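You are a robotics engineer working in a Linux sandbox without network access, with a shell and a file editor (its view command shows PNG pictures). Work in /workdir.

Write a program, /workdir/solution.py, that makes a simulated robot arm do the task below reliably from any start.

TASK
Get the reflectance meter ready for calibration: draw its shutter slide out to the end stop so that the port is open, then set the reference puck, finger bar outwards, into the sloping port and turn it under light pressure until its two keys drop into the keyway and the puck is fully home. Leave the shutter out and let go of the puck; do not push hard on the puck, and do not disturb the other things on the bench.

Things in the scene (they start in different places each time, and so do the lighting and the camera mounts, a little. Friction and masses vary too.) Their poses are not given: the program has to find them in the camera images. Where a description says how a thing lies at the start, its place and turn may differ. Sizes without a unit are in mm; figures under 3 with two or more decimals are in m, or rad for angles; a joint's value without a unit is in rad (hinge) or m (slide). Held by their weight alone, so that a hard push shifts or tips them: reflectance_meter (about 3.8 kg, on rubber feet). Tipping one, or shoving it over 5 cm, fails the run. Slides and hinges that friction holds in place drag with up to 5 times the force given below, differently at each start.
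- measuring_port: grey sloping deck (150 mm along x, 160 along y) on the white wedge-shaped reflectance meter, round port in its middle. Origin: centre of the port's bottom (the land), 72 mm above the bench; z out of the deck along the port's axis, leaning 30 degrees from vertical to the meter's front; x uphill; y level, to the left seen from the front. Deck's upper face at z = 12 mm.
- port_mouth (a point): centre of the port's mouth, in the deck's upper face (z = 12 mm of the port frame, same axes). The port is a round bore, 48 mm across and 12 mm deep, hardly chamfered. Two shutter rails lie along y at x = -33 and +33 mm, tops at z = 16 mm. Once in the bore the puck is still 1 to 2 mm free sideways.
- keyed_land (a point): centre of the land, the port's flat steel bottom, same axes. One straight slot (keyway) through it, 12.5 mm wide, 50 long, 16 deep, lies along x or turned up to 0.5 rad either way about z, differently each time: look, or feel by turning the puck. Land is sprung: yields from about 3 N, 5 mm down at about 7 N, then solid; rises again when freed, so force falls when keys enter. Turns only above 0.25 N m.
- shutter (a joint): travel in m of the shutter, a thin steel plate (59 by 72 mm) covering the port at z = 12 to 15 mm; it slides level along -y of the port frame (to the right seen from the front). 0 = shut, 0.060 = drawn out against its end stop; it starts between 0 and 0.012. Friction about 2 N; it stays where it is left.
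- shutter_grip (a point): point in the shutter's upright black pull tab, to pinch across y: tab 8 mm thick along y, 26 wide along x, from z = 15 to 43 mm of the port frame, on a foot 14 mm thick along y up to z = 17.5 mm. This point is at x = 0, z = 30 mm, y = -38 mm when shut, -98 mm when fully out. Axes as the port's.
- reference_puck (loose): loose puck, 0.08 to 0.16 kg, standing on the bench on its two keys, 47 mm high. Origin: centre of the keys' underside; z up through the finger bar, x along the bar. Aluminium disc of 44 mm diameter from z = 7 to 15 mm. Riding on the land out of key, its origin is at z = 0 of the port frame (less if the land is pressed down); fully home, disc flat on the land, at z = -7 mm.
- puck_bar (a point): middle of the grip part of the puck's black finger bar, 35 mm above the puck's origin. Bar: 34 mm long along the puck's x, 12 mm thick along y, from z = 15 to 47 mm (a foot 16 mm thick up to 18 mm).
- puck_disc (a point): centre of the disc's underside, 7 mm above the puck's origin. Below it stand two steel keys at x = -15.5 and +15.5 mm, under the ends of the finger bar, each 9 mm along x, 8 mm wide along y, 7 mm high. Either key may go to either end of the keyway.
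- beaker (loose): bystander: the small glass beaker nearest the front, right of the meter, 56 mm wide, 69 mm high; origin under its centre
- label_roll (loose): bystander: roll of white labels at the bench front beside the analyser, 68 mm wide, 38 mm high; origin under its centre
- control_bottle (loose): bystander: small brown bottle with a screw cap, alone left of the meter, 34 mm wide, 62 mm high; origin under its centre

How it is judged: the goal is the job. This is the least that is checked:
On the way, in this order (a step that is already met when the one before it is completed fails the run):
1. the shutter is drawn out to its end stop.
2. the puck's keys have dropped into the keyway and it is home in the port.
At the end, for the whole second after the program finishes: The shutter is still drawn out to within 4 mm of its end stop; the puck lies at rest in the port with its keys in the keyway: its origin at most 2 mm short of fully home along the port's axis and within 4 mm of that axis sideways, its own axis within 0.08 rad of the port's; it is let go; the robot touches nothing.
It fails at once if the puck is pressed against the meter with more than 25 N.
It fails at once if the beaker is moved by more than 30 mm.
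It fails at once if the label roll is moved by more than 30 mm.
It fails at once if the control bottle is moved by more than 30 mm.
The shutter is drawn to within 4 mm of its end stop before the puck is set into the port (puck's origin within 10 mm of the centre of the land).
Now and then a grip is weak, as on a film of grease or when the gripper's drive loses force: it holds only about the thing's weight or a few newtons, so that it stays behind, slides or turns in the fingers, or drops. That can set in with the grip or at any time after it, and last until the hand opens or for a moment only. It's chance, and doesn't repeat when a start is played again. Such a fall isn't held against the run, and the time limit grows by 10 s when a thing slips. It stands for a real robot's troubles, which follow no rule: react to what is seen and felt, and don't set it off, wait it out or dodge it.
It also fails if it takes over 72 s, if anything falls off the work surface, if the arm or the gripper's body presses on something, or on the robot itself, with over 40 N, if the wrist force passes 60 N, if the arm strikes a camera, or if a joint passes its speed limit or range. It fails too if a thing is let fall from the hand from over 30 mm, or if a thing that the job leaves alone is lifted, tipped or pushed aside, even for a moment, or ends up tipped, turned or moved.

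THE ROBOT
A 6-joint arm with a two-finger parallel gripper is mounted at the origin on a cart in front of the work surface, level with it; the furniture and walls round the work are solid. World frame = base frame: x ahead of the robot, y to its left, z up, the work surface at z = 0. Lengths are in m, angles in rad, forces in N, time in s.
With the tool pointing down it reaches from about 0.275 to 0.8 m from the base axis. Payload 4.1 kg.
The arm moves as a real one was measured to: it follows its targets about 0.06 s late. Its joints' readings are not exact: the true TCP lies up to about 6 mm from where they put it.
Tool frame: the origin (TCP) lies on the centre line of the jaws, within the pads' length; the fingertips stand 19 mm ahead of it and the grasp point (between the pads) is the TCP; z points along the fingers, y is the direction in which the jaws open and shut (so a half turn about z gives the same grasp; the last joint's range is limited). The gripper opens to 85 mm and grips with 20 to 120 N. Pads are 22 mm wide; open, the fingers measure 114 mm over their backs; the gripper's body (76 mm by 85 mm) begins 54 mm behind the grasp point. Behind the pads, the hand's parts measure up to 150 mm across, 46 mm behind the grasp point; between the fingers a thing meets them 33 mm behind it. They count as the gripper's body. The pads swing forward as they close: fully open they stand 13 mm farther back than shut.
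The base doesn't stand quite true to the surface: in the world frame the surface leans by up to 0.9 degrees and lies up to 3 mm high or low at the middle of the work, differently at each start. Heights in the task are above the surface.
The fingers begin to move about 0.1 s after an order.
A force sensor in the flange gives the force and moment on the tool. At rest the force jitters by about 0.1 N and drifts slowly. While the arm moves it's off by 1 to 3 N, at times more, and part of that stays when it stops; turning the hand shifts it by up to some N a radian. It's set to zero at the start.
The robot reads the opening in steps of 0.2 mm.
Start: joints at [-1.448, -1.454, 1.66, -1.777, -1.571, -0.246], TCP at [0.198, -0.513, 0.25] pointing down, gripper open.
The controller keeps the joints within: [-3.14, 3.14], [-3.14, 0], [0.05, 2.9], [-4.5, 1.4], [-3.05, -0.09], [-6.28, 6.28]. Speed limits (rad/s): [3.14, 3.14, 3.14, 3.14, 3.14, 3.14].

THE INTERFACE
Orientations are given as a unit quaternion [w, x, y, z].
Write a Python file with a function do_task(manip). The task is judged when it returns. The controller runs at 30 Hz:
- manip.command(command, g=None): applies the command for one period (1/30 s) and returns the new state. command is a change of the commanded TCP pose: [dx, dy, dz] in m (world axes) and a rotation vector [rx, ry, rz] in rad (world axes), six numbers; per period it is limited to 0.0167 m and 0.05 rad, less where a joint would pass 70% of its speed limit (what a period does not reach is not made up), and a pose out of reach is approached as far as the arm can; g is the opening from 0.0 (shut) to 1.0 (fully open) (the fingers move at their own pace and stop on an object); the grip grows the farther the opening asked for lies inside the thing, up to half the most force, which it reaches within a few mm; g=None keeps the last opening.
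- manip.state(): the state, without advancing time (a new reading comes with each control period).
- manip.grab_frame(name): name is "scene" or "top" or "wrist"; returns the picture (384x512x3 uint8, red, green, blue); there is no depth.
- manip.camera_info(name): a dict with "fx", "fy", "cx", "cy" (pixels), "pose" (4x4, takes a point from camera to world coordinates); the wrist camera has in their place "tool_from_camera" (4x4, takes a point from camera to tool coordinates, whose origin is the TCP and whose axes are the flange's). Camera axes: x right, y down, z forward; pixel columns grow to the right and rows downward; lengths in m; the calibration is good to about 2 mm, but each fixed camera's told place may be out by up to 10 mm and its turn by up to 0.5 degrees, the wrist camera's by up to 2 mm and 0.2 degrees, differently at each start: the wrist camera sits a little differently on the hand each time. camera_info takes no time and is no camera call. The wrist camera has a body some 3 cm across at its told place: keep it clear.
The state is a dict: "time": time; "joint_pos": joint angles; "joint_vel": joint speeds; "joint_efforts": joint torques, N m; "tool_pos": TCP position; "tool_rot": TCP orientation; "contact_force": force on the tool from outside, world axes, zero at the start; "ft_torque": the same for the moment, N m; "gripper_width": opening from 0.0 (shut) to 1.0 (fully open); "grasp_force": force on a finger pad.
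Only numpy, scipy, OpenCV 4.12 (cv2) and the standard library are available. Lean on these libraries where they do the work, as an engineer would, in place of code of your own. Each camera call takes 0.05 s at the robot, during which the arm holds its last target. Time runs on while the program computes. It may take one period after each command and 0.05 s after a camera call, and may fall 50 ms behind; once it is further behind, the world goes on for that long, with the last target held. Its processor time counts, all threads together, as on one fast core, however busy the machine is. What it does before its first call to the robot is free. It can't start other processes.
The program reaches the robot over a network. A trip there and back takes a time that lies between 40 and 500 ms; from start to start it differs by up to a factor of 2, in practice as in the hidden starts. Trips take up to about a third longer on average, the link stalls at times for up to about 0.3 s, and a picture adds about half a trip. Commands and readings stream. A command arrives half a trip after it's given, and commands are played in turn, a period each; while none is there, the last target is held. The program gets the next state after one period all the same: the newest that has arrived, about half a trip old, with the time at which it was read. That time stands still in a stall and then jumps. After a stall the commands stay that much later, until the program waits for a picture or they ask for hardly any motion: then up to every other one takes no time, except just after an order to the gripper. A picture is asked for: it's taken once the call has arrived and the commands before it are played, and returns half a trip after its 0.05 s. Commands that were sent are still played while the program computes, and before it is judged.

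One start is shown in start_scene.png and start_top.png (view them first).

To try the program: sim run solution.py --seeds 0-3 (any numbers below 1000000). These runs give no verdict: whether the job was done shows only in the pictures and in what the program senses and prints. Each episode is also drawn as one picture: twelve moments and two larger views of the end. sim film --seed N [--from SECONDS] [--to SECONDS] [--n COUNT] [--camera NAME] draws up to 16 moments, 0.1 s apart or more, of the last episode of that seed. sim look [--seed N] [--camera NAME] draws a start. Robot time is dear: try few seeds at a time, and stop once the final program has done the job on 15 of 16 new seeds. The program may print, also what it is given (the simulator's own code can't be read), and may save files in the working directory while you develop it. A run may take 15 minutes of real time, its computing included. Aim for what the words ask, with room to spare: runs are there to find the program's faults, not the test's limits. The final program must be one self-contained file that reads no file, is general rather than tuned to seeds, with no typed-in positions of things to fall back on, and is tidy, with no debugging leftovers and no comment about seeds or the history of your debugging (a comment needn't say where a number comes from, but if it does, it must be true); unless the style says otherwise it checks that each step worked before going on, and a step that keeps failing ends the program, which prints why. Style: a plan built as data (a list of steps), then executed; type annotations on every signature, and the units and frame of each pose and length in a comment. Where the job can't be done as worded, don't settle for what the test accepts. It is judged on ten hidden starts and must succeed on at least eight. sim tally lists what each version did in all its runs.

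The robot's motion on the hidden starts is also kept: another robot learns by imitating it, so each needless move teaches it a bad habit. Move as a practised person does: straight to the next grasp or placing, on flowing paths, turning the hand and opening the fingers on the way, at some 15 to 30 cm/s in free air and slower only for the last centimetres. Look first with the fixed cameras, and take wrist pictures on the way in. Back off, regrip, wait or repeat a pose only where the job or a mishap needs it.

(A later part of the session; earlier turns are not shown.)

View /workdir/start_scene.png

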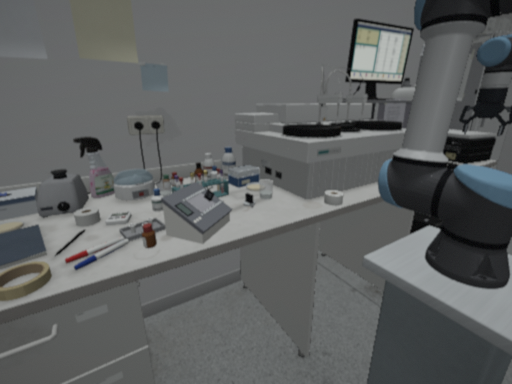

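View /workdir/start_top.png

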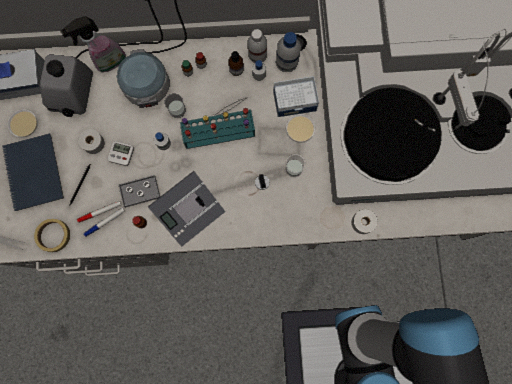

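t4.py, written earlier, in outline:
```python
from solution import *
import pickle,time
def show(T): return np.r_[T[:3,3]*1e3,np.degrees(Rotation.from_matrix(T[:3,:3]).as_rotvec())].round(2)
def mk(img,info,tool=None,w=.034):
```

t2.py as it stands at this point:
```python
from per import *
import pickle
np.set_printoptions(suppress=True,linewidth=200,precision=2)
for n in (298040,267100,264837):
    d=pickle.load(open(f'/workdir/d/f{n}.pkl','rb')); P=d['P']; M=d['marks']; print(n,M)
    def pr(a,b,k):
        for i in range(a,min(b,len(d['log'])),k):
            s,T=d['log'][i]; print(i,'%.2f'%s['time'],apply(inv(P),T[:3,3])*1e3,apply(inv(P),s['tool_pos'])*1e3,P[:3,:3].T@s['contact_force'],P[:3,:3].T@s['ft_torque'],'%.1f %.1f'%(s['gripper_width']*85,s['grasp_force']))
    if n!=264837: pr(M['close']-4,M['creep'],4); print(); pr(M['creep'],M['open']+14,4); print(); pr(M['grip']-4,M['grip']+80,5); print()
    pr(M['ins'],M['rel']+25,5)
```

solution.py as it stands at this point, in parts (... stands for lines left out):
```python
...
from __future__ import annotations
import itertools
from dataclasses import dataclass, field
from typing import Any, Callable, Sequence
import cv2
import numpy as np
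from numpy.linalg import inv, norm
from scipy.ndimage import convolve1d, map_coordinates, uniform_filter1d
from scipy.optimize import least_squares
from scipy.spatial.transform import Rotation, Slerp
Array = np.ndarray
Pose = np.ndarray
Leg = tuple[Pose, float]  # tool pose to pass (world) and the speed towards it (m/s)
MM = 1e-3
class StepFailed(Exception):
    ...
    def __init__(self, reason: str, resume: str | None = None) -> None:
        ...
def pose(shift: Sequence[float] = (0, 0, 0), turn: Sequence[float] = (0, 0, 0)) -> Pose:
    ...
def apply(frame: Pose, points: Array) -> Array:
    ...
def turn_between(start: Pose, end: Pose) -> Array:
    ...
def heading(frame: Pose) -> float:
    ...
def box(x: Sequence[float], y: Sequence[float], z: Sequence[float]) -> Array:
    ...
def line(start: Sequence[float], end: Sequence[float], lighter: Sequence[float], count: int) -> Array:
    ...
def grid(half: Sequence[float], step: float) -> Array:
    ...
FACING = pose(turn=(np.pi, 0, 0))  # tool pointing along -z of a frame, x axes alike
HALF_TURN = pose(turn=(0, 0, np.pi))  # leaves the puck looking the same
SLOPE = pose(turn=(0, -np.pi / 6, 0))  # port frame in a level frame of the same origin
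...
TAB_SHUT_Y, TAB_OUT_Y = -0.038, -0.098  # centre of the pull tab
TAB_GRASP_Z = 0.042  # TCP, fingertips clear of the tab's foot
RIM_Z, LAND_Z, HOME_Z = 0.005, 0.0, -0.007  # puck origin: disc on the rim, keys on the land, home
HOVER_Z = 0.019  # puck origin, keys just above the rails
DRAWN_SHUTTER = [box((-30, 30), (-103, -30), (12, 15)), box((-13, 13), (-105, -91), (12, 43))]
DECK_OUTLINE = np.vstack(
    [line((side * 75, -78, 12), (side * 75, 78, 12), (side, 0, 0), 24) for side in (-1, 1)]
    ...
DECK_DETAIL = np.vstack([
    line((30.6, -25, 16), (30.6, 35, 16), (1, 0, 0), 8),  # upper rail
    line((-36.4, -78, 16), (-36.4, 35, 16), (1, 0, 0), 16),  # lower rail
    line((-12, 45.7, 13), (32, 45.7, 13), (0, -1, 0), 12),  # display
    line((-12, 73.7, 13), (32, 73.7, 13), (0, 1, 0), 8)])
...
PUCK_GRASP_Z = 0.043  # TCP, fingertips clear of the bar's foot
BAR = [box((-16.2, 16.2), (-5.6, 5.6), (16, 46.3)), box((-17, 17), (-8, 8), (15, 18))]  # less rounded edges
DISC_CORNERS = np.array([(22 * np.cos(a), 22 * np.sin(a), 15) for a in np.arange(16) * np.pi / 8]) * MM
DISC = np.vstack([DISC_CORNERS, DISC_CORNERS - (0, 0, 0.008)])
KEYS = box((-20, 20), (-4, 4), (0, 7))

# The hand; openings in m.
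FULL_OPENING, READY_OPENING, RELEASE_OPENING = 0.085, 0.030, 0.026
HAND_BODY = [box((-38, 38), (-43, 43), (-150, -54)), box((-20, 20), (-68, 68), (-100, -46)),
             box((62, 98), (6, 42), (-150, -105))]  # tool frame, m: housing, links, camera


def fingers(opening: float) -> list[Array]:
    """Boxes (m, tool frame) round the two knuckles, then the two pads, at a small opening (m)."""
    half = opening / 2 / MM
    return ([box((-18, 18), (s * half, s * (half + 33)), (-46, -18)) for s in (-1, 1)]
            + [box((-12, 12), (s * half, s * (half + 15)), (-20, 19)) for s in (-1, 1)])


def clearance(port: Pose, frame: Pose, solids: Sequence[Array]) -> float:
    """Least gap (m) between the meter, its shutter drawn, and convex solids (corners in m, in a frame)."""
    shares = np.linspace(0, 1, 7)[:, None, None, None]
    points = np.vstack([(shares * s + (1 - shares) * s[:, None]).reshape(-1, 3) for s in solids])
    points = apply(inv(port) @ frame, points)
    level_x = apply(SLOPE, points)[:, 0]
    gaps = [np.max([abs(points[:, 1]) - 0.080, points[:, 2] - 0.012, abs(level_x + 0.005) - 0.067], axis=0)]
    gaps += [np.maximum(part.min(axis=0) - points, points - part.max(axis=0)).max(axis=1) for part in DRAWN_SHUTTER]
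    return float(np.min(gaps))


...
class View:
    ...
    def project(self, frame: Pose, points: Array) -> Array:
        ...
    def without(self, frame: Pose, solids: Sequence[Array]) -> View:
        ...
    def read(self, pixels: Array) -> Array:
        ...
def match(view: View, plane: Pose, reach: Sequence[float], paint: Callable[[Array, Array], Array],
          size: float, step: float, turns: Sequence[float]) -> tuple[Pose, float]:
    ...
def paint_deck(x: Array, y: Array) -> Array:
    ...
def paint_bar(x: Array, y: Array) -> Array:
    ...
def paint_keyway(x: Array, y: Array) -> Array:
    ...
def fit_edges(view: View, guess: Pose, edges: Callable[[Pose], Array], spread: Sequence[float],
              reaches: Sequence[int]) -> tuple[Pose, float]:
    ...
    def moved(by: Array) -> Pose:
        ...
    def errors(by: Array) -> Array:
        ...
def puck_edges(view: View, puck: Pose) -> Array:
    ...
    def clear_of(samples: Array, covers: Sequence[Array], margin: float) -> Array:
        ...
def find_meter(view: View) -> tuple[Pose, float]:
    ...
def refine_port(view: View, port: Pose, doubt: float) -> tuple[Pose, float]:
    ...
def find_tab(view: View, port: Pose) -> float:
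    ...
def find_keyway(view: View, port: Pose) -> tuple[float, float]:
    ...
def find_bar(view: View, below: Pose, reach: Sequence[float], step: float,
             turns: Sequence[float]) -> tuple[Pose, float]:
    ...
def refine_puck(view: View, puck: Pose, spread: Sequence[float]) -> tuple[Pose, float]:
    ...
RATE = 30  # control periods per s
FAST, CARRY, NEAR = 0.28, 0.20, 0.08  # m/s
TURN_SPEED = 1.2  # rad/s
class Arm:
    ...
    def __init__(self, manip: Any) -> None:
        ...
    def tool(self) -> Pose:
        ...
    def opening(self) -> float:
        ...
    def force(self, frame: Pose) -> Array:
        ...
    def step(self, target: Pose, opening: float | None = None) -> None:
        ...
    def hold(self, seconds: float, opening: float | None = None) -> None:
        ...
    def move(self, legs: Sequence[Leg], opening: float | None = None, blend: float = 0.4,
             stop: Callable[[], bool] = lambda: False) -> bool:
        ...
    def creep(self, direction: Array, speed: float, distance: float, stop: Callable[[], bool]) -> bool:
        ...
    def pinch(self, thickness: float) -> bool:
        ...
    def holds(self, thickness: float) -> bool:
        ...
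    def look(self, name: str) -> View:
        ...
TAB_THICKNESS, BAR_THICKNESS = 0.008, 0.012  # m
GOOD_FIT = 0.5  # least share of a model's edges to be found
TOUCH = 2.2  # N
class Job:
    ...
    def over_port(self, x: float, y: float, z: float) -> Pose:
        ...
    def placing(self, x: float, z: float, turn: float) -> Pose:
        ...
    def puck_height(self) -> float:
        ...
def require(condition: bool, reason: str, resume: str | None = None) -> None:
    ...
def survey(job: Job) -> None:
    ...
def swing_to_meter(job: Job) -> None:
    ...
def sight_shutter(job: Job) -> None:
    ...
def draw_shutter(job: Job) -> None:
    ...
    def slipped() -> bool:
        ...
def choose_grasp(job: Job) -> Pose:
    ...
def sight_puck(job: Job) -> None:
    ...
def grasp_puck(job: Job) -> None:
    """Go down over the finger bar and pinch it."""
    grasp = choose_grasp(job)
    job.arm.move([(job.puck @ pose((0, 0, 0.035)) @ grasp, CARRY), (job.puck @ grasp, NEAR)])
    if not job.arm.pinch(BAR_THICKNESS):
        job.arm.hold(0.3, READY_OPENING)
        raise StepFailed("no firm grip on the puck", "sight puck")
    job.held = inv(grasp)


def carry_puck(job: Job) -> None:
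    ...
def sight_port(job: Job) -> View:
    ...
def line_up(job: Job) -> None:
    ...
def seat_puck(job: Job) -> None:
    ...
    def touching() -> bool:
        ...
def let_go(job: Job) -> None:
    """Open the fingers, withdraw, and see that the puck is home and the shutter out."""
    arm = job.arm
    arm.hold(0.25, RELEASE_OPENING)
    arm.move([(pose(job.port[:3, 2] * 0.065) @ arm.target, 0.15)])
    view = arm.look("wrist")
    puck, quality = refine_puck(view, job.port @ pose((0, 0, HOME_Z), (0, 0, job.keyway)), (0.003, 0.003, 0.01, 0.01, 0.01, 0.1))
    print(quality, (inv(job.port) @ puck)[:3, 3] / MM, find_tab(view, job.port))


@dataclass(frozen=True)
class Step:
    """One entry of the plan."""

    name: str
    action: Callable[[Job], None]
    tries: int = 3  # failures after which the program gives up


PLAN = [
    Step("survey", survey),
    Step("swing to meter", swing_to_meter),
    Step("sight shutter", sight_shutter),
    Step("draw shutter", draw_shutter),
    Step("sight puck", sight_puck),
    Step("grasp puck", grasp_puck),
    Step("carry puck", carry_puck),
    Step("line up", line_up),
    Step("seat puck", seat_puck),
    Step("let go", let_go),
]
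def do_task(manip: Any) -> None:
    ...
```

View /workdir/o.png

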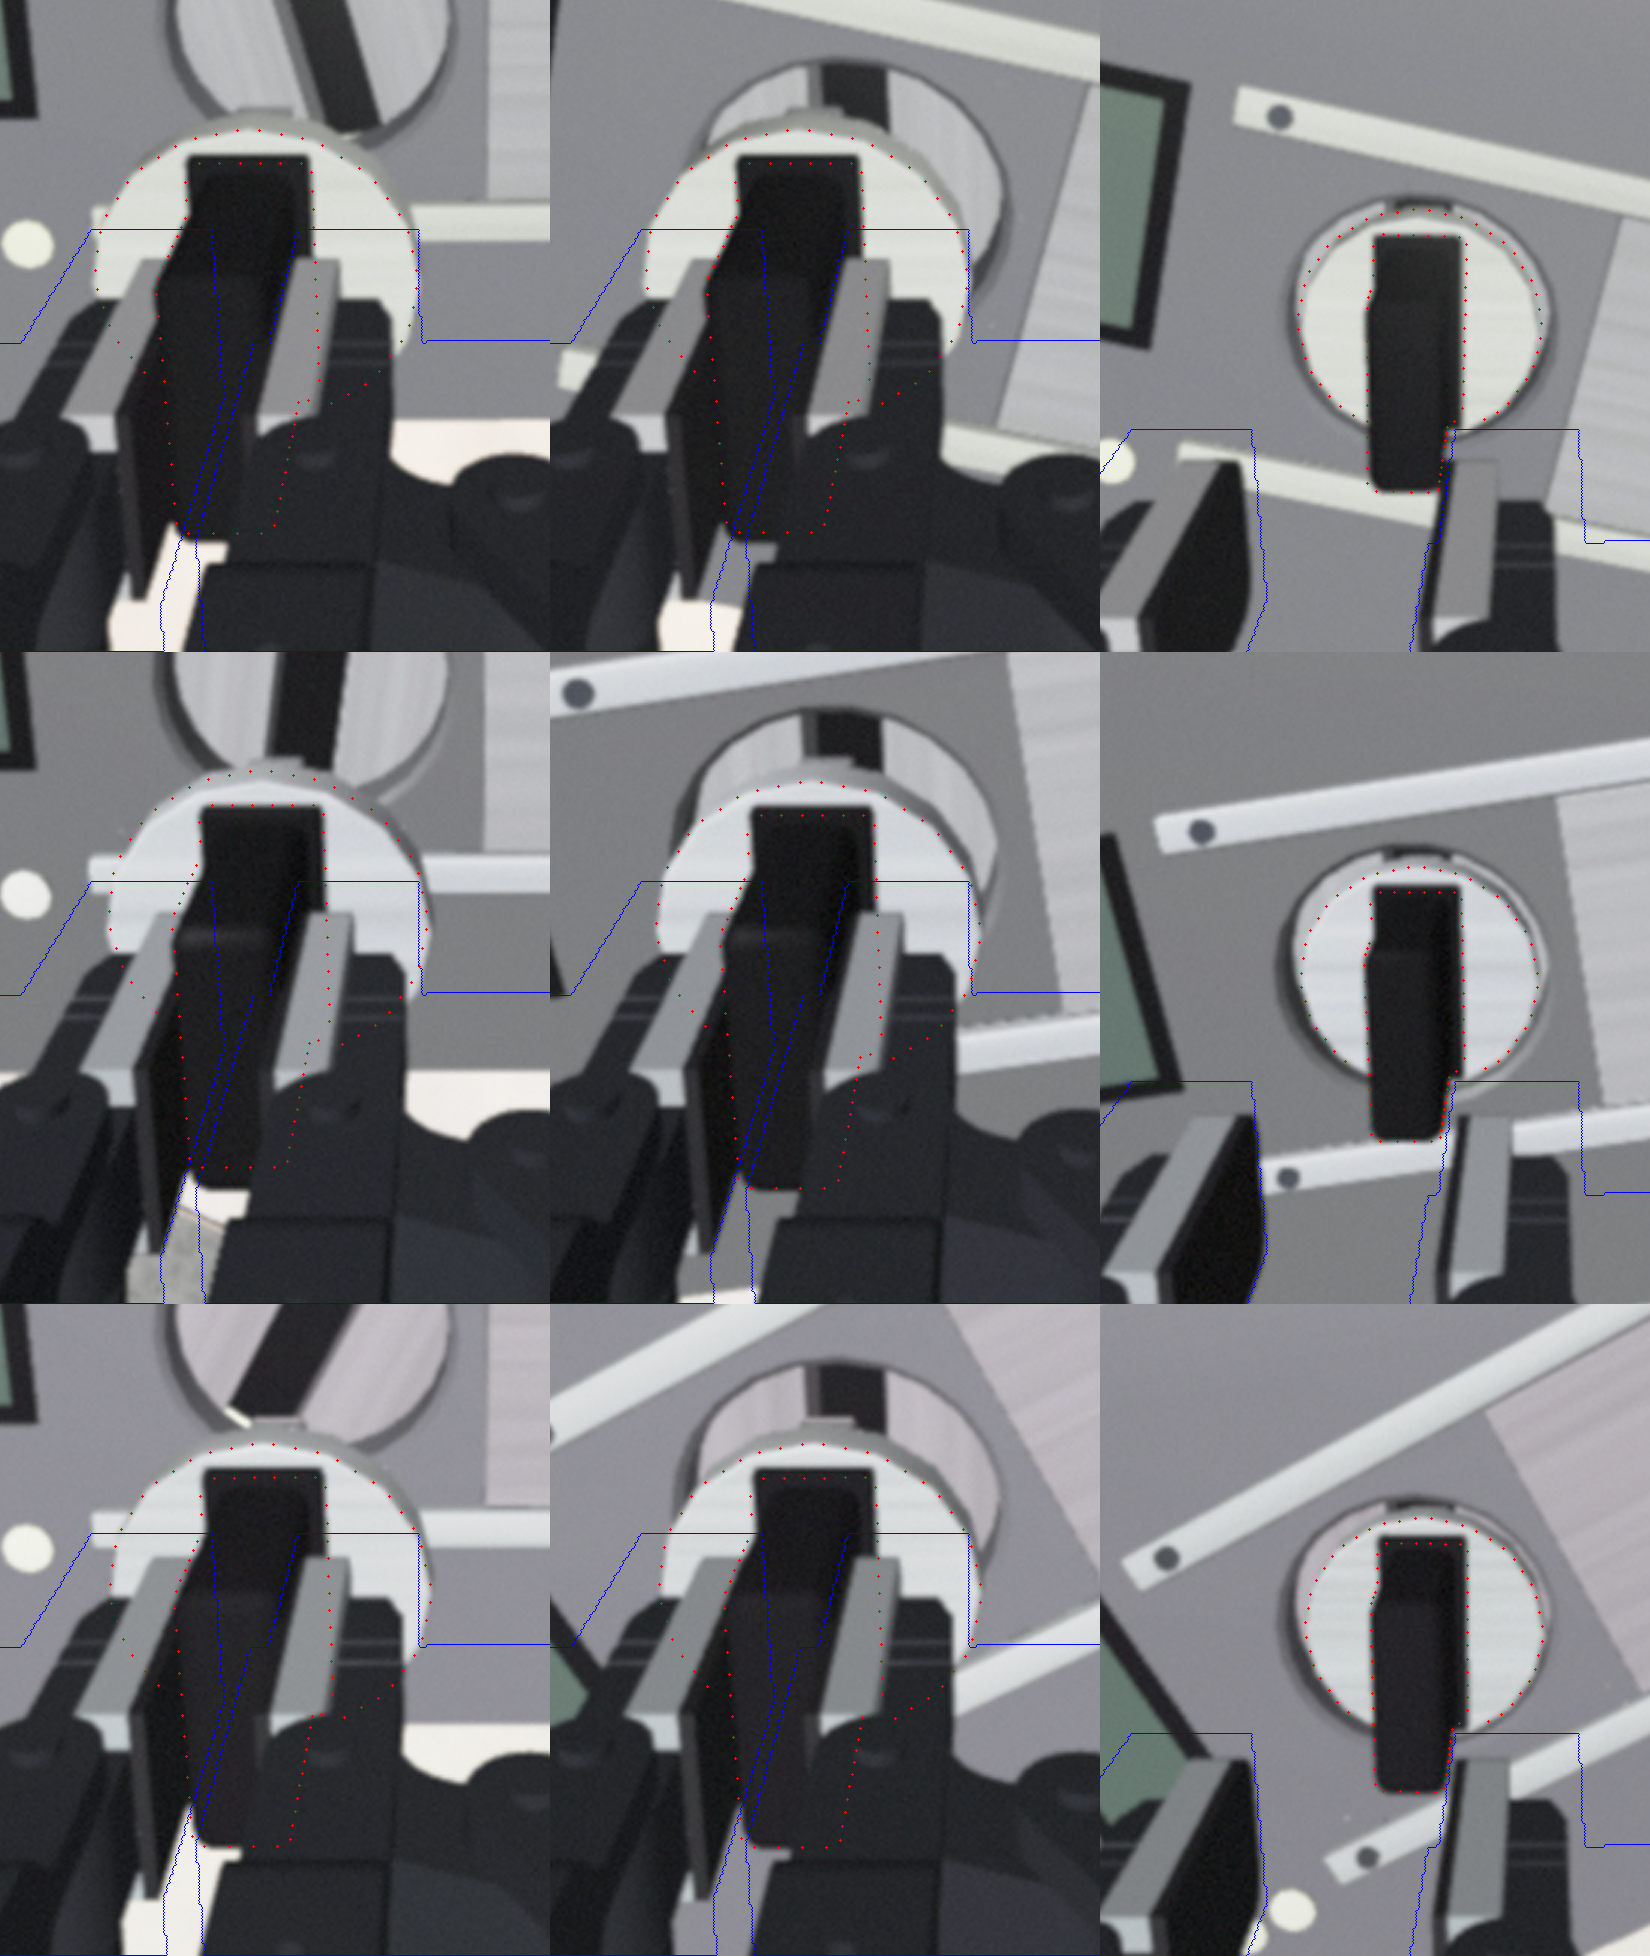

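```bash
cd /workdir; python - <<'E'
s=open('solution.py').read()
a=s.index("def fingers("); b=s.index("def clearance")
s=s[:a]+'''def fingers(opening: float) -> list[Array]:
    """Boxes (m, tool frame) round the two knuckles, fingers and pads, in that order, at a small opening (m)."""
    half = opening / 2 / MM
    parts = [(17, 33, (-46, -18)), (7, 15, (-20, 17)), (11.5, 8, (-20, 18))]  # mm: half width, thickness, z
    return [box((-x, x), (side * half, side * (half + y)), z) for x, y, z in parts for side in (-1, 1)]


'''+s[b:]
open('solution.py','w').write(s)
E
cat > t5.py <<'E'
import solution as S
from t4 import *
D=[]
for n in (298040,267100,264837):
    d=pickle.load(open(f'/workdir/d/f{n}.pkl','rb')); V=[mk(sh['img'],sh['info'],sh['tool'],sh['w']) for sh in d['sh']]
    for i in (2,3,4): D.append((V[i],d['puck'],(0.01, 0.01, 0.01, 0.004, 0.004, 0.1),d['puck']))
    for i in (5,6,7,8): H=d['sh'][i]['tool']@FACING@pose((0,0,-.043)); D.append((V[i],H,(0.004, 0.003, 0.003, 0.004, 0.03, 0.01),H))
def ev(p,pr=False):
    S.BAR[:]=[box((-p[0],p[0]),(-p[1],p[1]),(16,46.3)),box((-p[2],p[2]),(-p[3],p[3]),(15,18))]
    R=[refine_puck(v,g,s) for v,g,s,_ in D]
    if pr:
        for (T,q),d in zip(R,D): print(show(inv(d[3])@T),round(q,2))
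    return np.mean([q for _,q in R])
p=np.array([16.2,5.6,17.9,7.8])
for it in range(2):
  for k in range(4):
    c=[p+np.eye(4)[k]*s for s in (-.4,-.2,0,.2,.4)]; sc=[ev(x) for x in c]; p=c[int(np.argmax(sc))]; print(k,np.round(sc,3)*100,p)
ev(p,True)
E
python t5.py
```

```text
0 [85.1 85.  84.3 84.6 83.5] [15.8  5.6 17.9  7.8]
1 [83.6 85.4 85.1 84.9 82.9] [15.8  5.4 17.9  7.8]
2 [79.2 79.5 85.4 88.9 92.6] [15.8  5.4 18.3  7.8]
3 [87.1 91.4 92.6 90.2 84.8] [15.8  5.4 18.3  7.8]
0 [90.9 91.1 92.6 92.  91.9] [15.8  5.4 18.3  7.8]
1 [88.2 90.6 92.6 91.6 91.7] [15.8  5.4 18.3  7.8]
2 [85.4 88.9 92.6 92.4 93. ] [15.8  5.4 18.7  7.8]
3 [88.5 92.1 93.  89.8 84.3] [15.8  5.4 18.7  7.8]
[ 0.43 -0.16  1.65 -0.01  0.01  0.25] 0.88
[ 0.58 -0.27  1.61  0.05  0.    0.21] 0.93
[ 0.75 -0.41  1.49  0.07 -0.01  0.28] 0.97
[-0.08  1.67  0.04 -0.01  0.76 -0.01] 0.92
[ 0.57  1.4   1.22 -0.01  0.01  0.  ] 1.0
[ 0.67  1.39  1.56 -0.01  0.09 -0.  ] 0.97
[ 0.42  1.46  0.95 -0.01  0.13  0.05] 0.97
[ 0.25 -0.12  0.89 -0.04  0.01  0.56] 0.92
[ 0.23  0.02  0.34 -0.04 -0.02  0.67] 0.91
[ 0.38  0.18  0.53  0.04 -0.01  0.72] 0.93
[-0.36  0.05 -0.98 -0.    0.53 -0.02] 0.92
[ 0.07  0.04 -0.49 -0.   -0.   -0.1 ] 0.94
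[-0.05  0.04 -0.6  -0.01  0.17 -0.11] 0.89
[-0.    0.07 -0.55 -0.01  0.12 -0.13] 0.97
[-3.21  0.2  -5.73 -0.12 -0.03  0.66] 0.74
[-1.65 -0.17 -0.56 -0.09 -0.01  0.12] 0.81
[-1.59 -0.38 -0.65 -0.12  0.02  0.09] 0.93
[-2.08  0.01 -1.58  0.01  0.43 -0.06] 0.91
[-1.86 -0.05 -1.49 -0.    0.13 -0.07] 1.0
[-2.1   0.02 -2.   -0.01  0.21 -0.07] 1.0
[-1.78 -0.04 -1.39 -0.    0.11 -0.12] 1.0
```

```bash
cd /workdir; sed -i 's/^BAR = .*/BAR = [box((-16, 16), (-5.5, 5.5), (16, 46.3)), box((-18.4, 18.4), (-7.8, 7.8), (15, 18))]  # bar, foot, as they look/' solution.py
cat > wrap.txt <<'E'

import pickle as _pk, os as _os
np.set_printoptions(suppress=True,linewidth=200,precision=2)
_do=do_task
REC=dict(log=[],views=[],steps=[]); JOB=[None]
def _show(T): return np.r_[T[:3,3]*1e3,np.degrees(Rotation.from_matrix(T[:3,:3]).as_rotvec())].round(1)
_step=Arm.step
def _s(self,target,opening=None):
    _step(self,target,opening); REC['log'].append((dict(self.state),target,opening))
Arm.step=_s
_look=Arm.look
def _l(self,name):
    v=_look(self,name); REC['views'].append(dict(name=name,img=v.image,lens=v.lens,cam=v.camera,tool=self.tool,w=self.opening,i=len(REC['log']),t=self.state['time'],port=JOB[0].port.copy(),puck=JOB[0].puck.copy(),held=JOB[0].held.copy())); return v
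Arm.look=_l
_fit=fit_edges; Q=[]
def fit_edges(*a,**k):
    r=_fit(*a,**k); Q.append(round(float(r[1]),2)); return r
def _w(st):
    def f(job):
        JOB[0]=job; i=len(REC['log']); t=job.arm.state['time']; Q.clear()
        try: return st.action(job)
        finally:
            REC['steps'].append((st.name,i,job.port.copy(),job.held.copy(),job.puck.copy()))
            L=[l[0] for l in REC['log'][i:]]; F=np.array([job.port[:3,:3].T@l['contact_force'] for l in L]) if L else np.zeros((1,3))
            ex=''
            if st.name in('line up','seat puck'): ex=f"held {_show(FACING@job.held)} key {job.keyway:.2f} puck {_show(inv(job.port)@job.arm.tool@job.held)}"
            if st.name in('sight puck','let go'): ex=f"puck {_show(job.puck)} in port {_show(inv(job.port)@job.puck)}"
            print(f"{t:5.1f} {st.name:15s} q{Q[-6:]} dF {np.abs(F-F[0]).max(0).round(1)} {ex}")
    return Step(st.name,f,st.tries)
PLAN=[_w(s) for s in PLAN]
def do_task(m):
    try: _do(m)
    finally:
        n=int(m.camera_info('top')['pose'][0,3]*1e6); k=0
        while _os.path.exists(f'/workdir/d/r{n}_{k}.pkl'): k+=1
        print('rec',f'r{n}_{k}'); _pk.dump(REC,open(f'/workdir/d/r{n}_{k}.pkl','wb'))
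E
cat solution.py wrap.txt > dev.py; sim run dev.py --seeds 0,1,4,5
```

```text
seed 0: ran (21.02 s, 0.12 s of it while the program computed)
  peaks (forces smoothed over 0.04 s; joint_speed as a share of its limit): {'wrist_N': 17.14, 'joint_speed': 0.33}
  printed:
      0.0 survey          q[0.9] dF [0. 0. 0.] 
      0.2 swing to meter  q[] dF [9.3 3.  4.9] 
      4.3 sight shutter   q[0.97] dF [0. 0. 0.] 
      4.5 draw shutter    q[] dF [ 2.2 14.8 10.3] 
      8.0 sight puck      q[0.99] dF [ 8.5 15.1 14.1] puck [601.5 324.4   0.6   0.1  -0.1 -44.7] in port [   7.7 -129.2  -92.8  -17.2   26.7  -65.8]
     10.0 grasp puck      q[] dF [ 3.9  0.8 11.1] 
     11.6 carry puck      q[] dF [9.3 2.4 5. ] 
     13.8 line up         q[0.95, 0.99] dF [2.8 2.2 1.1] held [  8.3  -0.1 -40.3   0.  -10.1  -0.2] key -0.44 puck [ -0.3  -0.2  19.8  -0.    0.  -25.2]
     15.0 seat puck       q[0.93, 0.97] dF [1.1 0.9 3.4] held [  8.4  -0.1 -40.2   0.1 -10.5  -0.4] key -0.44 puck [ -0.2   0.   -8.7  -0.    0.  -25.2]
    0.978494623655914 [-2.63 -0.02 -7.42] -0.098
     18.4 let go          q[0.98] dF [1.5 1.  3.6] puck [601.5 324.4   0.6   0.1  -0.1 -44.7] in port [   7.  -130.   -92.   -17.7   26.5  -65.8]
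    Done: the shutter is out and the puck is home.
    rec r286550_0
seed 1: ran (19.3 s, 0.12 s of it while the program computed)
  peaks (forces smoothed over 0.04 s; joint_speed as a share of its limit): {'wrist_N': 16.85, 'joint_speed': 0.42}
  printed:
      0.0 survey          q[0.94] dF [0. 0. 0.] 
      0.1 swing to meter  q[] dF [4.8 7.1 3.5] 
      3.9 sight shutter   q[0.98] dF [0. 0. 0.] 
      4.1 draw shutter    q[] dF [ 4.6 16.5  7.3] 
      7.9 sight puck      q[0.91] dF [1.5 3.5 2.9] puck [458.5 112.7   0.1   0.1   0.1  59.7] in port [-195.  -109.5   27.6    5.2   29.3   17.8]
      9.3 grasp puck      q[] dF [1.4 2.8 2. ] 
     10.8 carry puck      q[] dF [2.9 2.9 2.8] 
     12.4 line up         q[0.95, 1.0] dF [1.  1.4 1.4] held [  0.5   1.5 -43.5   0.   -0.2  -0. ] key 0.24 puck [-0.2  0.1 19.3  0.   0.  13.7]
     13.4 seat puck       q[0.98, 0.84] dF [1.  0.6 3. ] held [  0.3   1.6 -43.8  -0.   -0.1   0. ] key 0.24 puck [-0.1  0.  -8.4  0.   0.  13.7]
    0.9111111111111111 [-2.99  0.22 -7.6 ] -0.0975
     16.6 let go          q[0.91] dF [1.8 0.9 4.8] puck [458.5 112.7   0.1   0.1   0.1  59.7] in port [-195.7 -108.7   27.     5.1   29.    17.7]
    Done: the shutter is out and the puck is home.
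    rec r298040_0
seed 4: ran (20.4 s, 0.12 s of it while the program computed)
  peaks (forces smoothed over 0.04 s; joint_speed as a share of its limit): {'wrist_N': 13.9, 'joint_speed': 0.43}
  printed:
      0.0 survey          q[1.0] dF [0. 0. 0.] 
      0.1 swing to meter  q[] dF [4.1 4.2 2.9] 
      4.0 sight shutter   q[0.95] dF [0. 0. 0.] 
      4.5 draw shutter    q[] dF [ 2.5 14.1  5.5] 
      8.0 sight puck      q[0.84] dF [4.1 3.1 1.7] puck [470.5 272.   -1.1   0.1   0.  105.3] in port [-142.3  -80.    -5.    21.5   24.1   79. ]
     10.1 grasp puck      q[] dF [1.5 1.  1.5] 
     11.6 carry puck      q[] dF [4.8 3.7 4.1] 
     13.6 line up         q[0.95, 0.9] dF [1.4 0.7 1. ] held [  0.6   0.3 -42.3   0.   -0.3  -0.2] key 0.20 puck [-0.3 -0.1 19.1  0.   0.  11.4]
     14.6 seat puck       q[0.97, 0.82] dF [0.7 0.6 2.9] held [  0.9   0.3 -41.9   0.   -0.7  -0.1] key 0.20 puck [-0.1  0.  -8.6  0.   0.  11.5]
    0.9120879120879121 [-2.84  0.06 -7.26] -0.0975
     17.8 let go          q[0.91] dF [1.2 0.9 4.3] puck [470.5 272.   -1.1   0.1   0.  105.3] in port [-143.2  -78.9   -5.9   21.2   23.8   78.9]
    Done: the shutter is out and the puck is home.
    rec r295759_0
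seed 5: ran (20.57 s, 0.12 s of it while the program computed)
  peaks (forces smoothed over 0.04 s; joint_speed as a share of its limit): {'wrist_N': 13.97, 'joint_speed': 0.38}
  printed:
      0.0 survey          q[0.99] dF [0. 0. 0.] 
      0.2 swing to meter  q[] dF [6.3 5.7 4.1] 
      4.2 sight shutter   q[0.89] dF [0. 0. 0.] 
      4.5 draw shutter    q[] dF [ 2.1 12.9  6.1] 
      7.9 sight puck      q[0.81] dF [ 4.3 12.2  9.8] puck [527.  251.8  -1.5  -0.1   0.1 -43.2] in port [-126.1 -128.2  -13.2  -18.6   26.3  -69.5]
      9.8 grasp puck      q[] dF [ 6.7  6.3 11.8] 
     11.7 carry puck      q[] dF [ 7.3  3.4 10.8] 
     13.5 line up         q[0.78, 0.99] dF [1.  1.1 1.4] held [ 21.1  -0.3 -41.    0.  -29.   -0.1] key 0.06 puck [-0.4  0.  19.2  0.   0.   3.4]
     14.6 seat puck       q[0.9, 0.73] dF [0.7 0.7 3.2] held [ 20.6  -0.1 -42.2   0.1 -28.4  -0. ] key 0.06 puck [-0.2  0.  -8.1  0.   0.   3.4]
    0.9574468085106383 [-2.46 -0.17 -7.26] -0.0975
     17.9 let go          q[0.96] dF [2.  1.  4.3] puck [527.  251.8  -1.5  -0.1   0.1 -43.2] in port [-125.2 -128.7  -11.7  -19.3   25.9  -69.6]
    Done: the shutter is out and the puck is home.
    rec r258760_0
seed 0 drawn, picture: /workdir/pics/film_34_0.png
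seed 1 drawn, picture: /workdir/pics/film_34_1.png
seed 4 drawn, picture: /workdir/pics/film_34_4.png
seed 5 drawn, picture: /workdir/pics/film_34_5.png
4 run
```

```bash
cd /workdir; cat > lg.py <<'E'
import sys,pickle
from solution import *
np.set_printoptions(suppress=True,linewidth=200,precision=1)
R=pickle.load(open(f'd/{sys.argv[1]}.pkl','rb')); t0,t1,k=map(float,sys.argv[2:5]); P=R['steps'][-1][2]
names={s[1]:s[0] for s in R['steps']}
for i,(s,T,g) in enumerate(R['log']):
    if t0<=s['time']<=t1 and (i%k==0 or i in names): print(i,'%.2f'%s['time'],'w',s['tool_pos']*1e3,'p',apply(inv(P),s['tool_pos'])*1e3,'Fw',s['contact_force'],'Fp',P[:3,:3].T@s['contact_force'],'%.1f %.1f'%(s['gripper_width']*85,s['grasp_force']),names.get(i,''))
E
python lg.py r258760_0 7.4 13.5 3; python lg.py r286550_0 10.5 12.2 3; sim film --seed 5 --from 7.8 --to 13.5 --n 12
```

```text
207 7.40 w [583.9 317.6 108.9] p [  0.5 -96.8  42.7] Fw [-3.7 -1.9 -5.7] Fp [-6.4  0.  -2.8] 6.5 60.9 
210 7.49 w [584.1 317.1 108.9] p [  0.5 -97.3  42.7] Fw [-3.4 -1.3 -6. ] Fp [-6.1  0.4 -3.3] 6.5 60.9 
213 7.60 w [584.4 316.5 108.9] p [  0.4 -97.9  42.7] Fw [-4.1  0.2 -6.5] Fp [-6.4  2.1 -3.9] 6.5 60.8 
216 7.69 w [584.5 316.4 108.9] p [  0.4 -98.1  42.7] Fw [-5.4  3.2 -6.6] Fp [-6.1  5.3 -4.1] 6.5 60.8 
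219 7.80 w [584.6 316.2 108.9] p [  0.4 -98.3  42.6] Fw [-6.6  6.8 -6.6] Fp [-5.6  9.  -4.5] 6.5 60.7 
222 7.90 w [584.6 316.2 108.8] p [  0.4 -98.4  42.6] Fw [-6.9  8.  -6.8] Fp [-5.4 10.2 -4.8] 6.5 60.7 
223 7.93 w [584.6 316.2 108.8] p [  0.4 -98.4  42.6] Fw [-4.8  7.8 -9.5] Fp [-5.3  9.1 -8. ] 7.9 6.4 sight puck
225 7.99 w [585.3 315.2 109.2] p [  0.7 -99.6  42.9] Fw [-2.9 -4.8 -2. ] Fp [-5.1 -2.9  0.7] 16.1 0.0 
228 8.10 w [585.5 314.8 109.5] p [   0.9 -100.    43.1] Fw [-3.1 -4.2 -2.2] Fp [-5.2 -2.2  0.5] 29.7 0.0 
231 8.20 w [584.6 314.2 111.1] p [   0.7 -100.    45.1] Fw [-3.2 -4.3 -2.8] Fp [-5.6 -2.3  0. ] 30.0 0.0 
234 8.29 w [581.5 312.7 116.7] p [  0.5 -99.9  51.7] Fw [-2.4 -4.1 -2.9] Fp [-5.  -2.5 -0.5] 30.0 0.0 
237 8.40 w [575.4 309.4 128.9] p [  0.7 -99.7  65.7] Fw [-3.  -4.3 -3.1] Fp [-5.6 -2.4 -0.3] 30.0 0.0 
240 8.50 w [569.2 305.8 140.2] p [  0.2 -99.9  79.1] Fw [-3.6 -4.4 -1.3] Fp [-5.2 -2.2  1.5] 30.0 0.0 
243 8.60 w [563.7 301.5 146.5] p [  -2.6 -101.    88. ] Fw [-3.4 -3.3 -0.7] Fp [-4.3 -1.3  1.7] 30.0 0.0 
246 8.70 w [559.1 296.8 147.7] p [  -7.5 -102.9   92.2] Fw [-2.  -4.5 -1.8] Fp [-4.3 -3.   0.4] 30.0 0.0 
249 8.80 w [554.6 292.1 147.1] p [ -13.  -105.    94.8] Fw [-2.6 -2.4 -1.3] Fp [-3.6 -0.9  0.6] 30.0 0.0 
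252 8.90 w [550.3 287.2 146.5] p [ -18.6 -107.2   97.4] Fw [-2.9 -2.7 -1. ] Fp [-3.8 -1.   1. ] 30.0 0.0 
255 9.00 w [545.9 282.4 146. ] p [ -24.2 -109.4  100. ] Fw [-3.6 -2.7 -1. ] Fp [-4.4 -0.6  1.4] 30.0 0.0 
258 9.10 w [541.6 277.5 145.5] p [ -29.7 -111.6  102.6] Fw [-4.5 -2.1 -0.8] Fp [-4.7  0.3  1.8] 30.0 0.0 
261 9.20 w [537.3 272.7 144.9] p [ -35.2 -113.9  105.3] Fw [-2.9 -1.8 -0.9] Fp [-3.3 -0.2  1. ] 30.0 0.0 
264 9.30 w [532.9 267.8 144.4] p [ -40.8 -116.1  107.9] Fw [-2.6 -1.3 -0.5] Fp [-2.7  0.1  1. ] 30.0 0.0 
267 9.40 w [528.6 263.  143.9] p [ -46.3 -118.3  110.6] Fw [-1.7 -0.1 -1.5] Fp [-2.   0.7 -0.5] 30.0 0.0 
270 9.49 w [525.  258.9 143.5] p [ -50.9 -120.2  112.8] Fw [-1.7 -0.8 -0.3] Fp [-1.7  0.1  0.7] 30.0 0.0 
273 9.59 w [522.3 255.8 143.2] p [ -54.4 -121.7  114.5] Fw [-1.8 -0.7  0.3] Fp [-1.5  0.3  1.3] 30.0 0.0 
275 9.88 w [521.1 254.5 143. ] p [ -56.  -122.2  115.2] Fw [-1.3  0.1 -0.5] Fp [-1.2  0.7  0.2] 30.0 0.0 grasp puck
276 9.92 w [521.1 254.5 143. ] p [ -56.  -122.3  115.2] Fw [-1.3  0.1 -0.4] Fp [-1.2  0.7  0.2] 30.0 0.0 
279 10.02 w [521.1 254.5 143. ] p [ -56.  -122.2  115.1] Fw [-1.3  0.1 -0.3] Fp [-1.1  0.7  0.3] 30.0 0.0 
282 10.12 w [521.1 254.6 142.1] p [ -56.4 -122.1  114.3] Fw [-1.5  0.5  0. ] Fp [-0.9  1.1  0.6] 30.0 0.0 
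285 10.22 w [521.3 254.7 137.5] p [ -58.5 -122.2  110.3] Fw [-1.5  0.1  0.5] Fp [-0.9  0.8  1.1] 30.0 0.0 
288 10.32 w [522.2 254.3 128.4] p [ -62.5 -123.   102.2] Fw [-1.8  0.3  0.7] Fp [-0.9  1.1  1.3] 30.0 0.0 
291 10.42 w [523.3 253.6 117.2] p [ -67.6 -124.3   92.1] Fw [-0.4 -0.5  0.7] Fp [-0.1 -0.2  0.9] 30.0 0.0 
294 10.52 w [524.5 253.  105.8] p [ -72.7 -125.5   81.9] Fw [-1.3 -1.4  0.9] Fp [-1.1 -0.6  1.7] 30.0 0.0 
297 10.62 w [525.5 252.5  94.4] p [ -77.8 -126.5   71.7] Fw [ 0.9 -1.6  0.4] Fp [ 0.2 -1.9  0.3] 30.0 0.0 
300 10.72 w [526.6 251.9  83.3] p [ -82.8 -127.7   61.8] Fw [ 2.  -2.7  0.2] Fp [ 0.5 -3.3 -0. ] 30.0 0.0 
303 10.81 w [527.2 251.5  74. ] p [ -87.2 -128.4   53.6] Fw [ 2.4 -2.5 -0.3] Fp [ 0.7 -3.4 -0.7] 30.0 0.0 
306 10.92 w [527.3 251.5  64.7] p [ -91.8 -128.5   45.5] Fw [ 1.1 -2.8  1.1] Fp [ 0.3 -3.   1.2] 30.0 0.0 
309 11.02 w [527.2 251.7  56.9] p [ -95.7 -128.4   38.8] Fw [ 1.  -2.8  1.3] Fp [ 0.3 -3.   1.4] 30.0 0.0 
312 11.12 w [527.  251.8  49.4] p [ -99.6 -128.3   32.3] Fw [ 1.8 -2.9  0.8] Fp [ 0.6 -3.4  0.5] 30.0 0.0 
315 11.21 w [527.  251.8  44.2] p [-102.2 -128.3   27.9] Fw [ 0.4 -3.3 -3.5] Fp [-2.8 -3.1 -2.4] 30.0 0.0 
318 11.32 w [528.  251.9  43.5] p [-101.8 -128.7   26.7] Fw [ 1.6 -2.6  0.7] Fp [ 0.5 -3.1  0.5] 30.0 0.0 
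321 11.42 w [528.1 251.9  43.4] p [-101.7 -128.7   26.6] Fw [ 1.6 -2.5  0.7] Fp [ 0.5 -3.   0.5] 30.0 0.0 
324 11.52 w [528.1 251.9  43.4] p [-101.7 -128.7   26.7] Fw [ 1.4 -2.6  0.5] Fp [ 0.3 -3.   0.5] 27.6 0.0 
327 11.62 w [528.1 251.9  43.4] p [-101.7 -128.7   26.6] Fw [ 1.6 -2.7  0.7] Fp [ 0.5 -3.1  0.6] 13.0 0.0 
329 11.68 w [528.1 252.   43.5] p [-101.7 -128.7   26.7] Fw [ 1.1 -4.5  9. ] Fp [ 3.6 -4.4  8.4] 10.9 59.1 carry puck
330 11.72 w [528.1 252.   43.5] p [-101.6 -128.7   26.7] Fw [ 1.  -4.1  7.9] Fp [ 3.1 -4.   7.4] 10.9 58.9 
333 11.82 w [528.1 251.9  43.5] p [-101.6 -128.7   26.7] Fw [ 1.5 -4.   6.6] Fp [ 2.8 -4.2  6. ] 10.9 58.8 
336 11.91 w [527.5 251.9  44. ] p [-101.8 -128.5   27.4] Fw [ 1.6 -2.9 -1.4] Fp [-0.7 -3.3 -1.2] 10.7 58.3 
339 12.02 w [526.7 251.7  50.9] p [ -99.1 -128.2   33.8] Fw [ 1.4 -3.1 -2.1] Fp [-1.2 -3.4 -1.6] 10.7 58.4 
342 12.12 w [526.8 251.8  66.8] p [ -91.  -128.    47.5] Fw [ 2.7 -2.8 -1. ] Fp [ 0.4 -3.7 -1.4] 10.7 58.4 
345 12.22 w [526.9 252.6  85.3] p [ -81.2 -127.2   63.2] Fw [ 2.2 -2.8  2.2] Fp [ 1.7 -3.5  1.6] 10.7 58.4 
348 12.32 w [526.1 256.6  98.4] p [ -73.7 -123.2   73.8] Fw [ 0.6 -3.  -0.1] Fp [-0.9 -2.9  0.4] 10.7 58.3 
351 12.41 w [524.4 264.8 105.7] p [ -68.  -115.1   78.9] Fw [ 1.7 -3.3  0.4] Fp [ 0.2 -3.7  0.4] 10.7 58.3 
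354 12.52 w [521.5 277.3 110.5] p [ -62.7 -102.6   81.3] Fw [ 0.7 -3.3 -0.9] Fp [-1.3 -3.2 -0.3] 10.7 58.4 
357 12.61 w [519.  288.1 114.2] p [-58.3 -91.9  82.9] Fw [ 0.1 -2.2 -1.1] Fp [-1.4 -2.  -0.5] 10.7 58.4 
360 12.71 w [516.4 299.9 118.3] p [-53.5 -80.3  84.8] Fw [-0.3 -2.4 -1.7] Fp [-2.  -2.  -0.7] 10.7 58.4 
363 12.82 w [513.7 312.6 122.9] p [-48.2 -67.7  86.8] Fw [ 0.2 -2.4 -1. ] Fp [-1.4 -2.2 -0.4] 10.7 58.4 
366 12.92 w [511.1 324.3 127. ] p [-43.3 -56.2  88.6] Fw [-0.4 -3.2 -1.6] Fp [-2.4 -2.6 -0.4] 10.7 58.4 
369 13.01 w [508.7 335.  130.8] p [-38.9 -45.6  90.3] Fw [-1.6 -3.6 -1. ] Fp [-3.2 -2.4  0.7] 10.7 58.4 
372 13.12 w [505.9 347.7 135.2] p [-33.7 -33.   92.2] Fw [-0.7 -2.5 -2.3] Fp [-2.7 -1.9 -1.1] 10.7 58.4 
375 13.22 w [503.3 359.4 139.4] p [-28.8 -21.4  94.1] Fw [-1.6 -3.5 -2.3] Fp [-3.8 -2.3 -0.5] 10.7 58.4 
378 13.32 w [500.8 370.6 143.3] p [-24.2 -10.4  95.9] Fw [-1.1 -2.5 -1.9] Fp [-2.8 -1.7 -0.5] 10.7 58.4 
381 13.42 w [498.9 378.8 146.2] p [-20.9  -2.2  97.2] Fw [-1.7 -3.3 -1. ] Fp [-3.2 -2.1  0.7] 10.7 58.4 
294 10.53 w [599.1 321.7 112.8] p [  60.7 -131.5    6.6] Fw [-3.2 -0.5  2.4] Fp [-1.5  0.8  3.7] 30.0 0.0 
297 10.62 w [600.2 323.   95.4] p [  53.2 -130.8   -9.1] Fw [-2.7 -0.7  0.6] Fp [-2.1  0.4  1.9] 30.0 0.0 
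300 10.72 w [600.9 323.9  79.7] p [  46.2 -130.2  -23.3] Fw [-2.9 -0.4  1.8] Fp [-1.5  0.7  3. ] 30.0 0.0 
303 10.82 w [601.3 324.3  68.3] p [  40.9 -130.   -33.4] Fw [-3.1 -0.8  0.8] Fp [-2.3  0.5  2.2] 30.0 0.0 
306 10.93 w [601.4 324.4  60.2] p [  37.  -130.   -40.4] Fw [-2.8 -0.5  0.6] Fp [-2.1  0.6  1.9] 30.0 0.0 
309 11.03 w [601.5 324.4  52.5] p [  33.1 -130.   -47.1] Fw [-2.7 -0.4  1.3] Fp [-1.7  0.7  2.4] 30.0 0.0 
312 11.12 w [601.4 324.3  46.9] p [  30.3 -130.1  -51.9] Fw [-3.5 -0.5  0.3] Fp [-2.8  0.9  2. ] 30.0 0.0 
315 11.22 w [601.4 324.3  43.9] p [  28.7 -130.   -54.4] Fw [-3.4  0.3  0. ] Fp [-2.6  1.6  1.5] 30.0 0.0 
318 11.32 w [601.5 324.4  43.5] p [  28.5 -130.   -54.9] Fw [-3.3 -0.2  0.8] Fp [-2.3  1.1  2.2] 30.0 0.0 
321 11.42 w [601.5 324.4  43.6] p [  28.7 -130.1  -54.8] Fw [-3.2 -0.3  0.9] Fp [-2.2  1.   2.3] 29.5 0.0 
324 11.53 w [601.5 324.4  43.6] p [  28.6 -130.   -54.8] Fw [-3.2 -0.1  0.9] Fp [-2.1  1.2  2.2] 14.3 0.0 
326 11.58 w [601.6 324.4  43.8] p [  28.8 -130.1  -54.7] Fw [-3.1 -0.1  2.7] Fp [-1.1  1.1  3.8] 10.9 59.9 carry puck
327 11.62 w [601.6 324.4  43.7] p [  28.8 -130.1  -54.7] Fw [-3.2 -0.   2.5] Fp [-1.3  1.2  3.6] 10.9 59.7 
330 11.72 w [601.6 324.4  43.8] p [  28.8 -130.1  -54.7] Fw [-3.   0.1  1.7] Fp [-1.5  1.2  2.8] 10.9 59.7 
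333 11.82 w [601.4 324.3  44.5] p [  29.  -130.1  -53.9] Fw [-3.1 -0.2 -1.4] Fp [-3.2  1.1  0.3] 10.9 59.4 
336 11.92 w [601.1 324.3  50.8] p [  32.  -130.   -48.4] Fw [-2.  -0.1 -1.4] Fp [-2.4  0.7 -0.3] 10.9 59.4 
339 12.03 w [601.2 324.3  67.2] p [  40.3 -130.   -34.2] Fw [-2.8 -0.6 -1.7] Fp [-3.3  0.5 -0.1] 10.9 59.4 
342 12.12 w [601.4 324.3  87.1] p [  50.5 -130.   -17.1] Fw [-2.2 -0.5 -0.8] Fp [-2.3  0.4  0.4] 10.9 59.4 
picture: /workdir/pics/part_0_5.png
```

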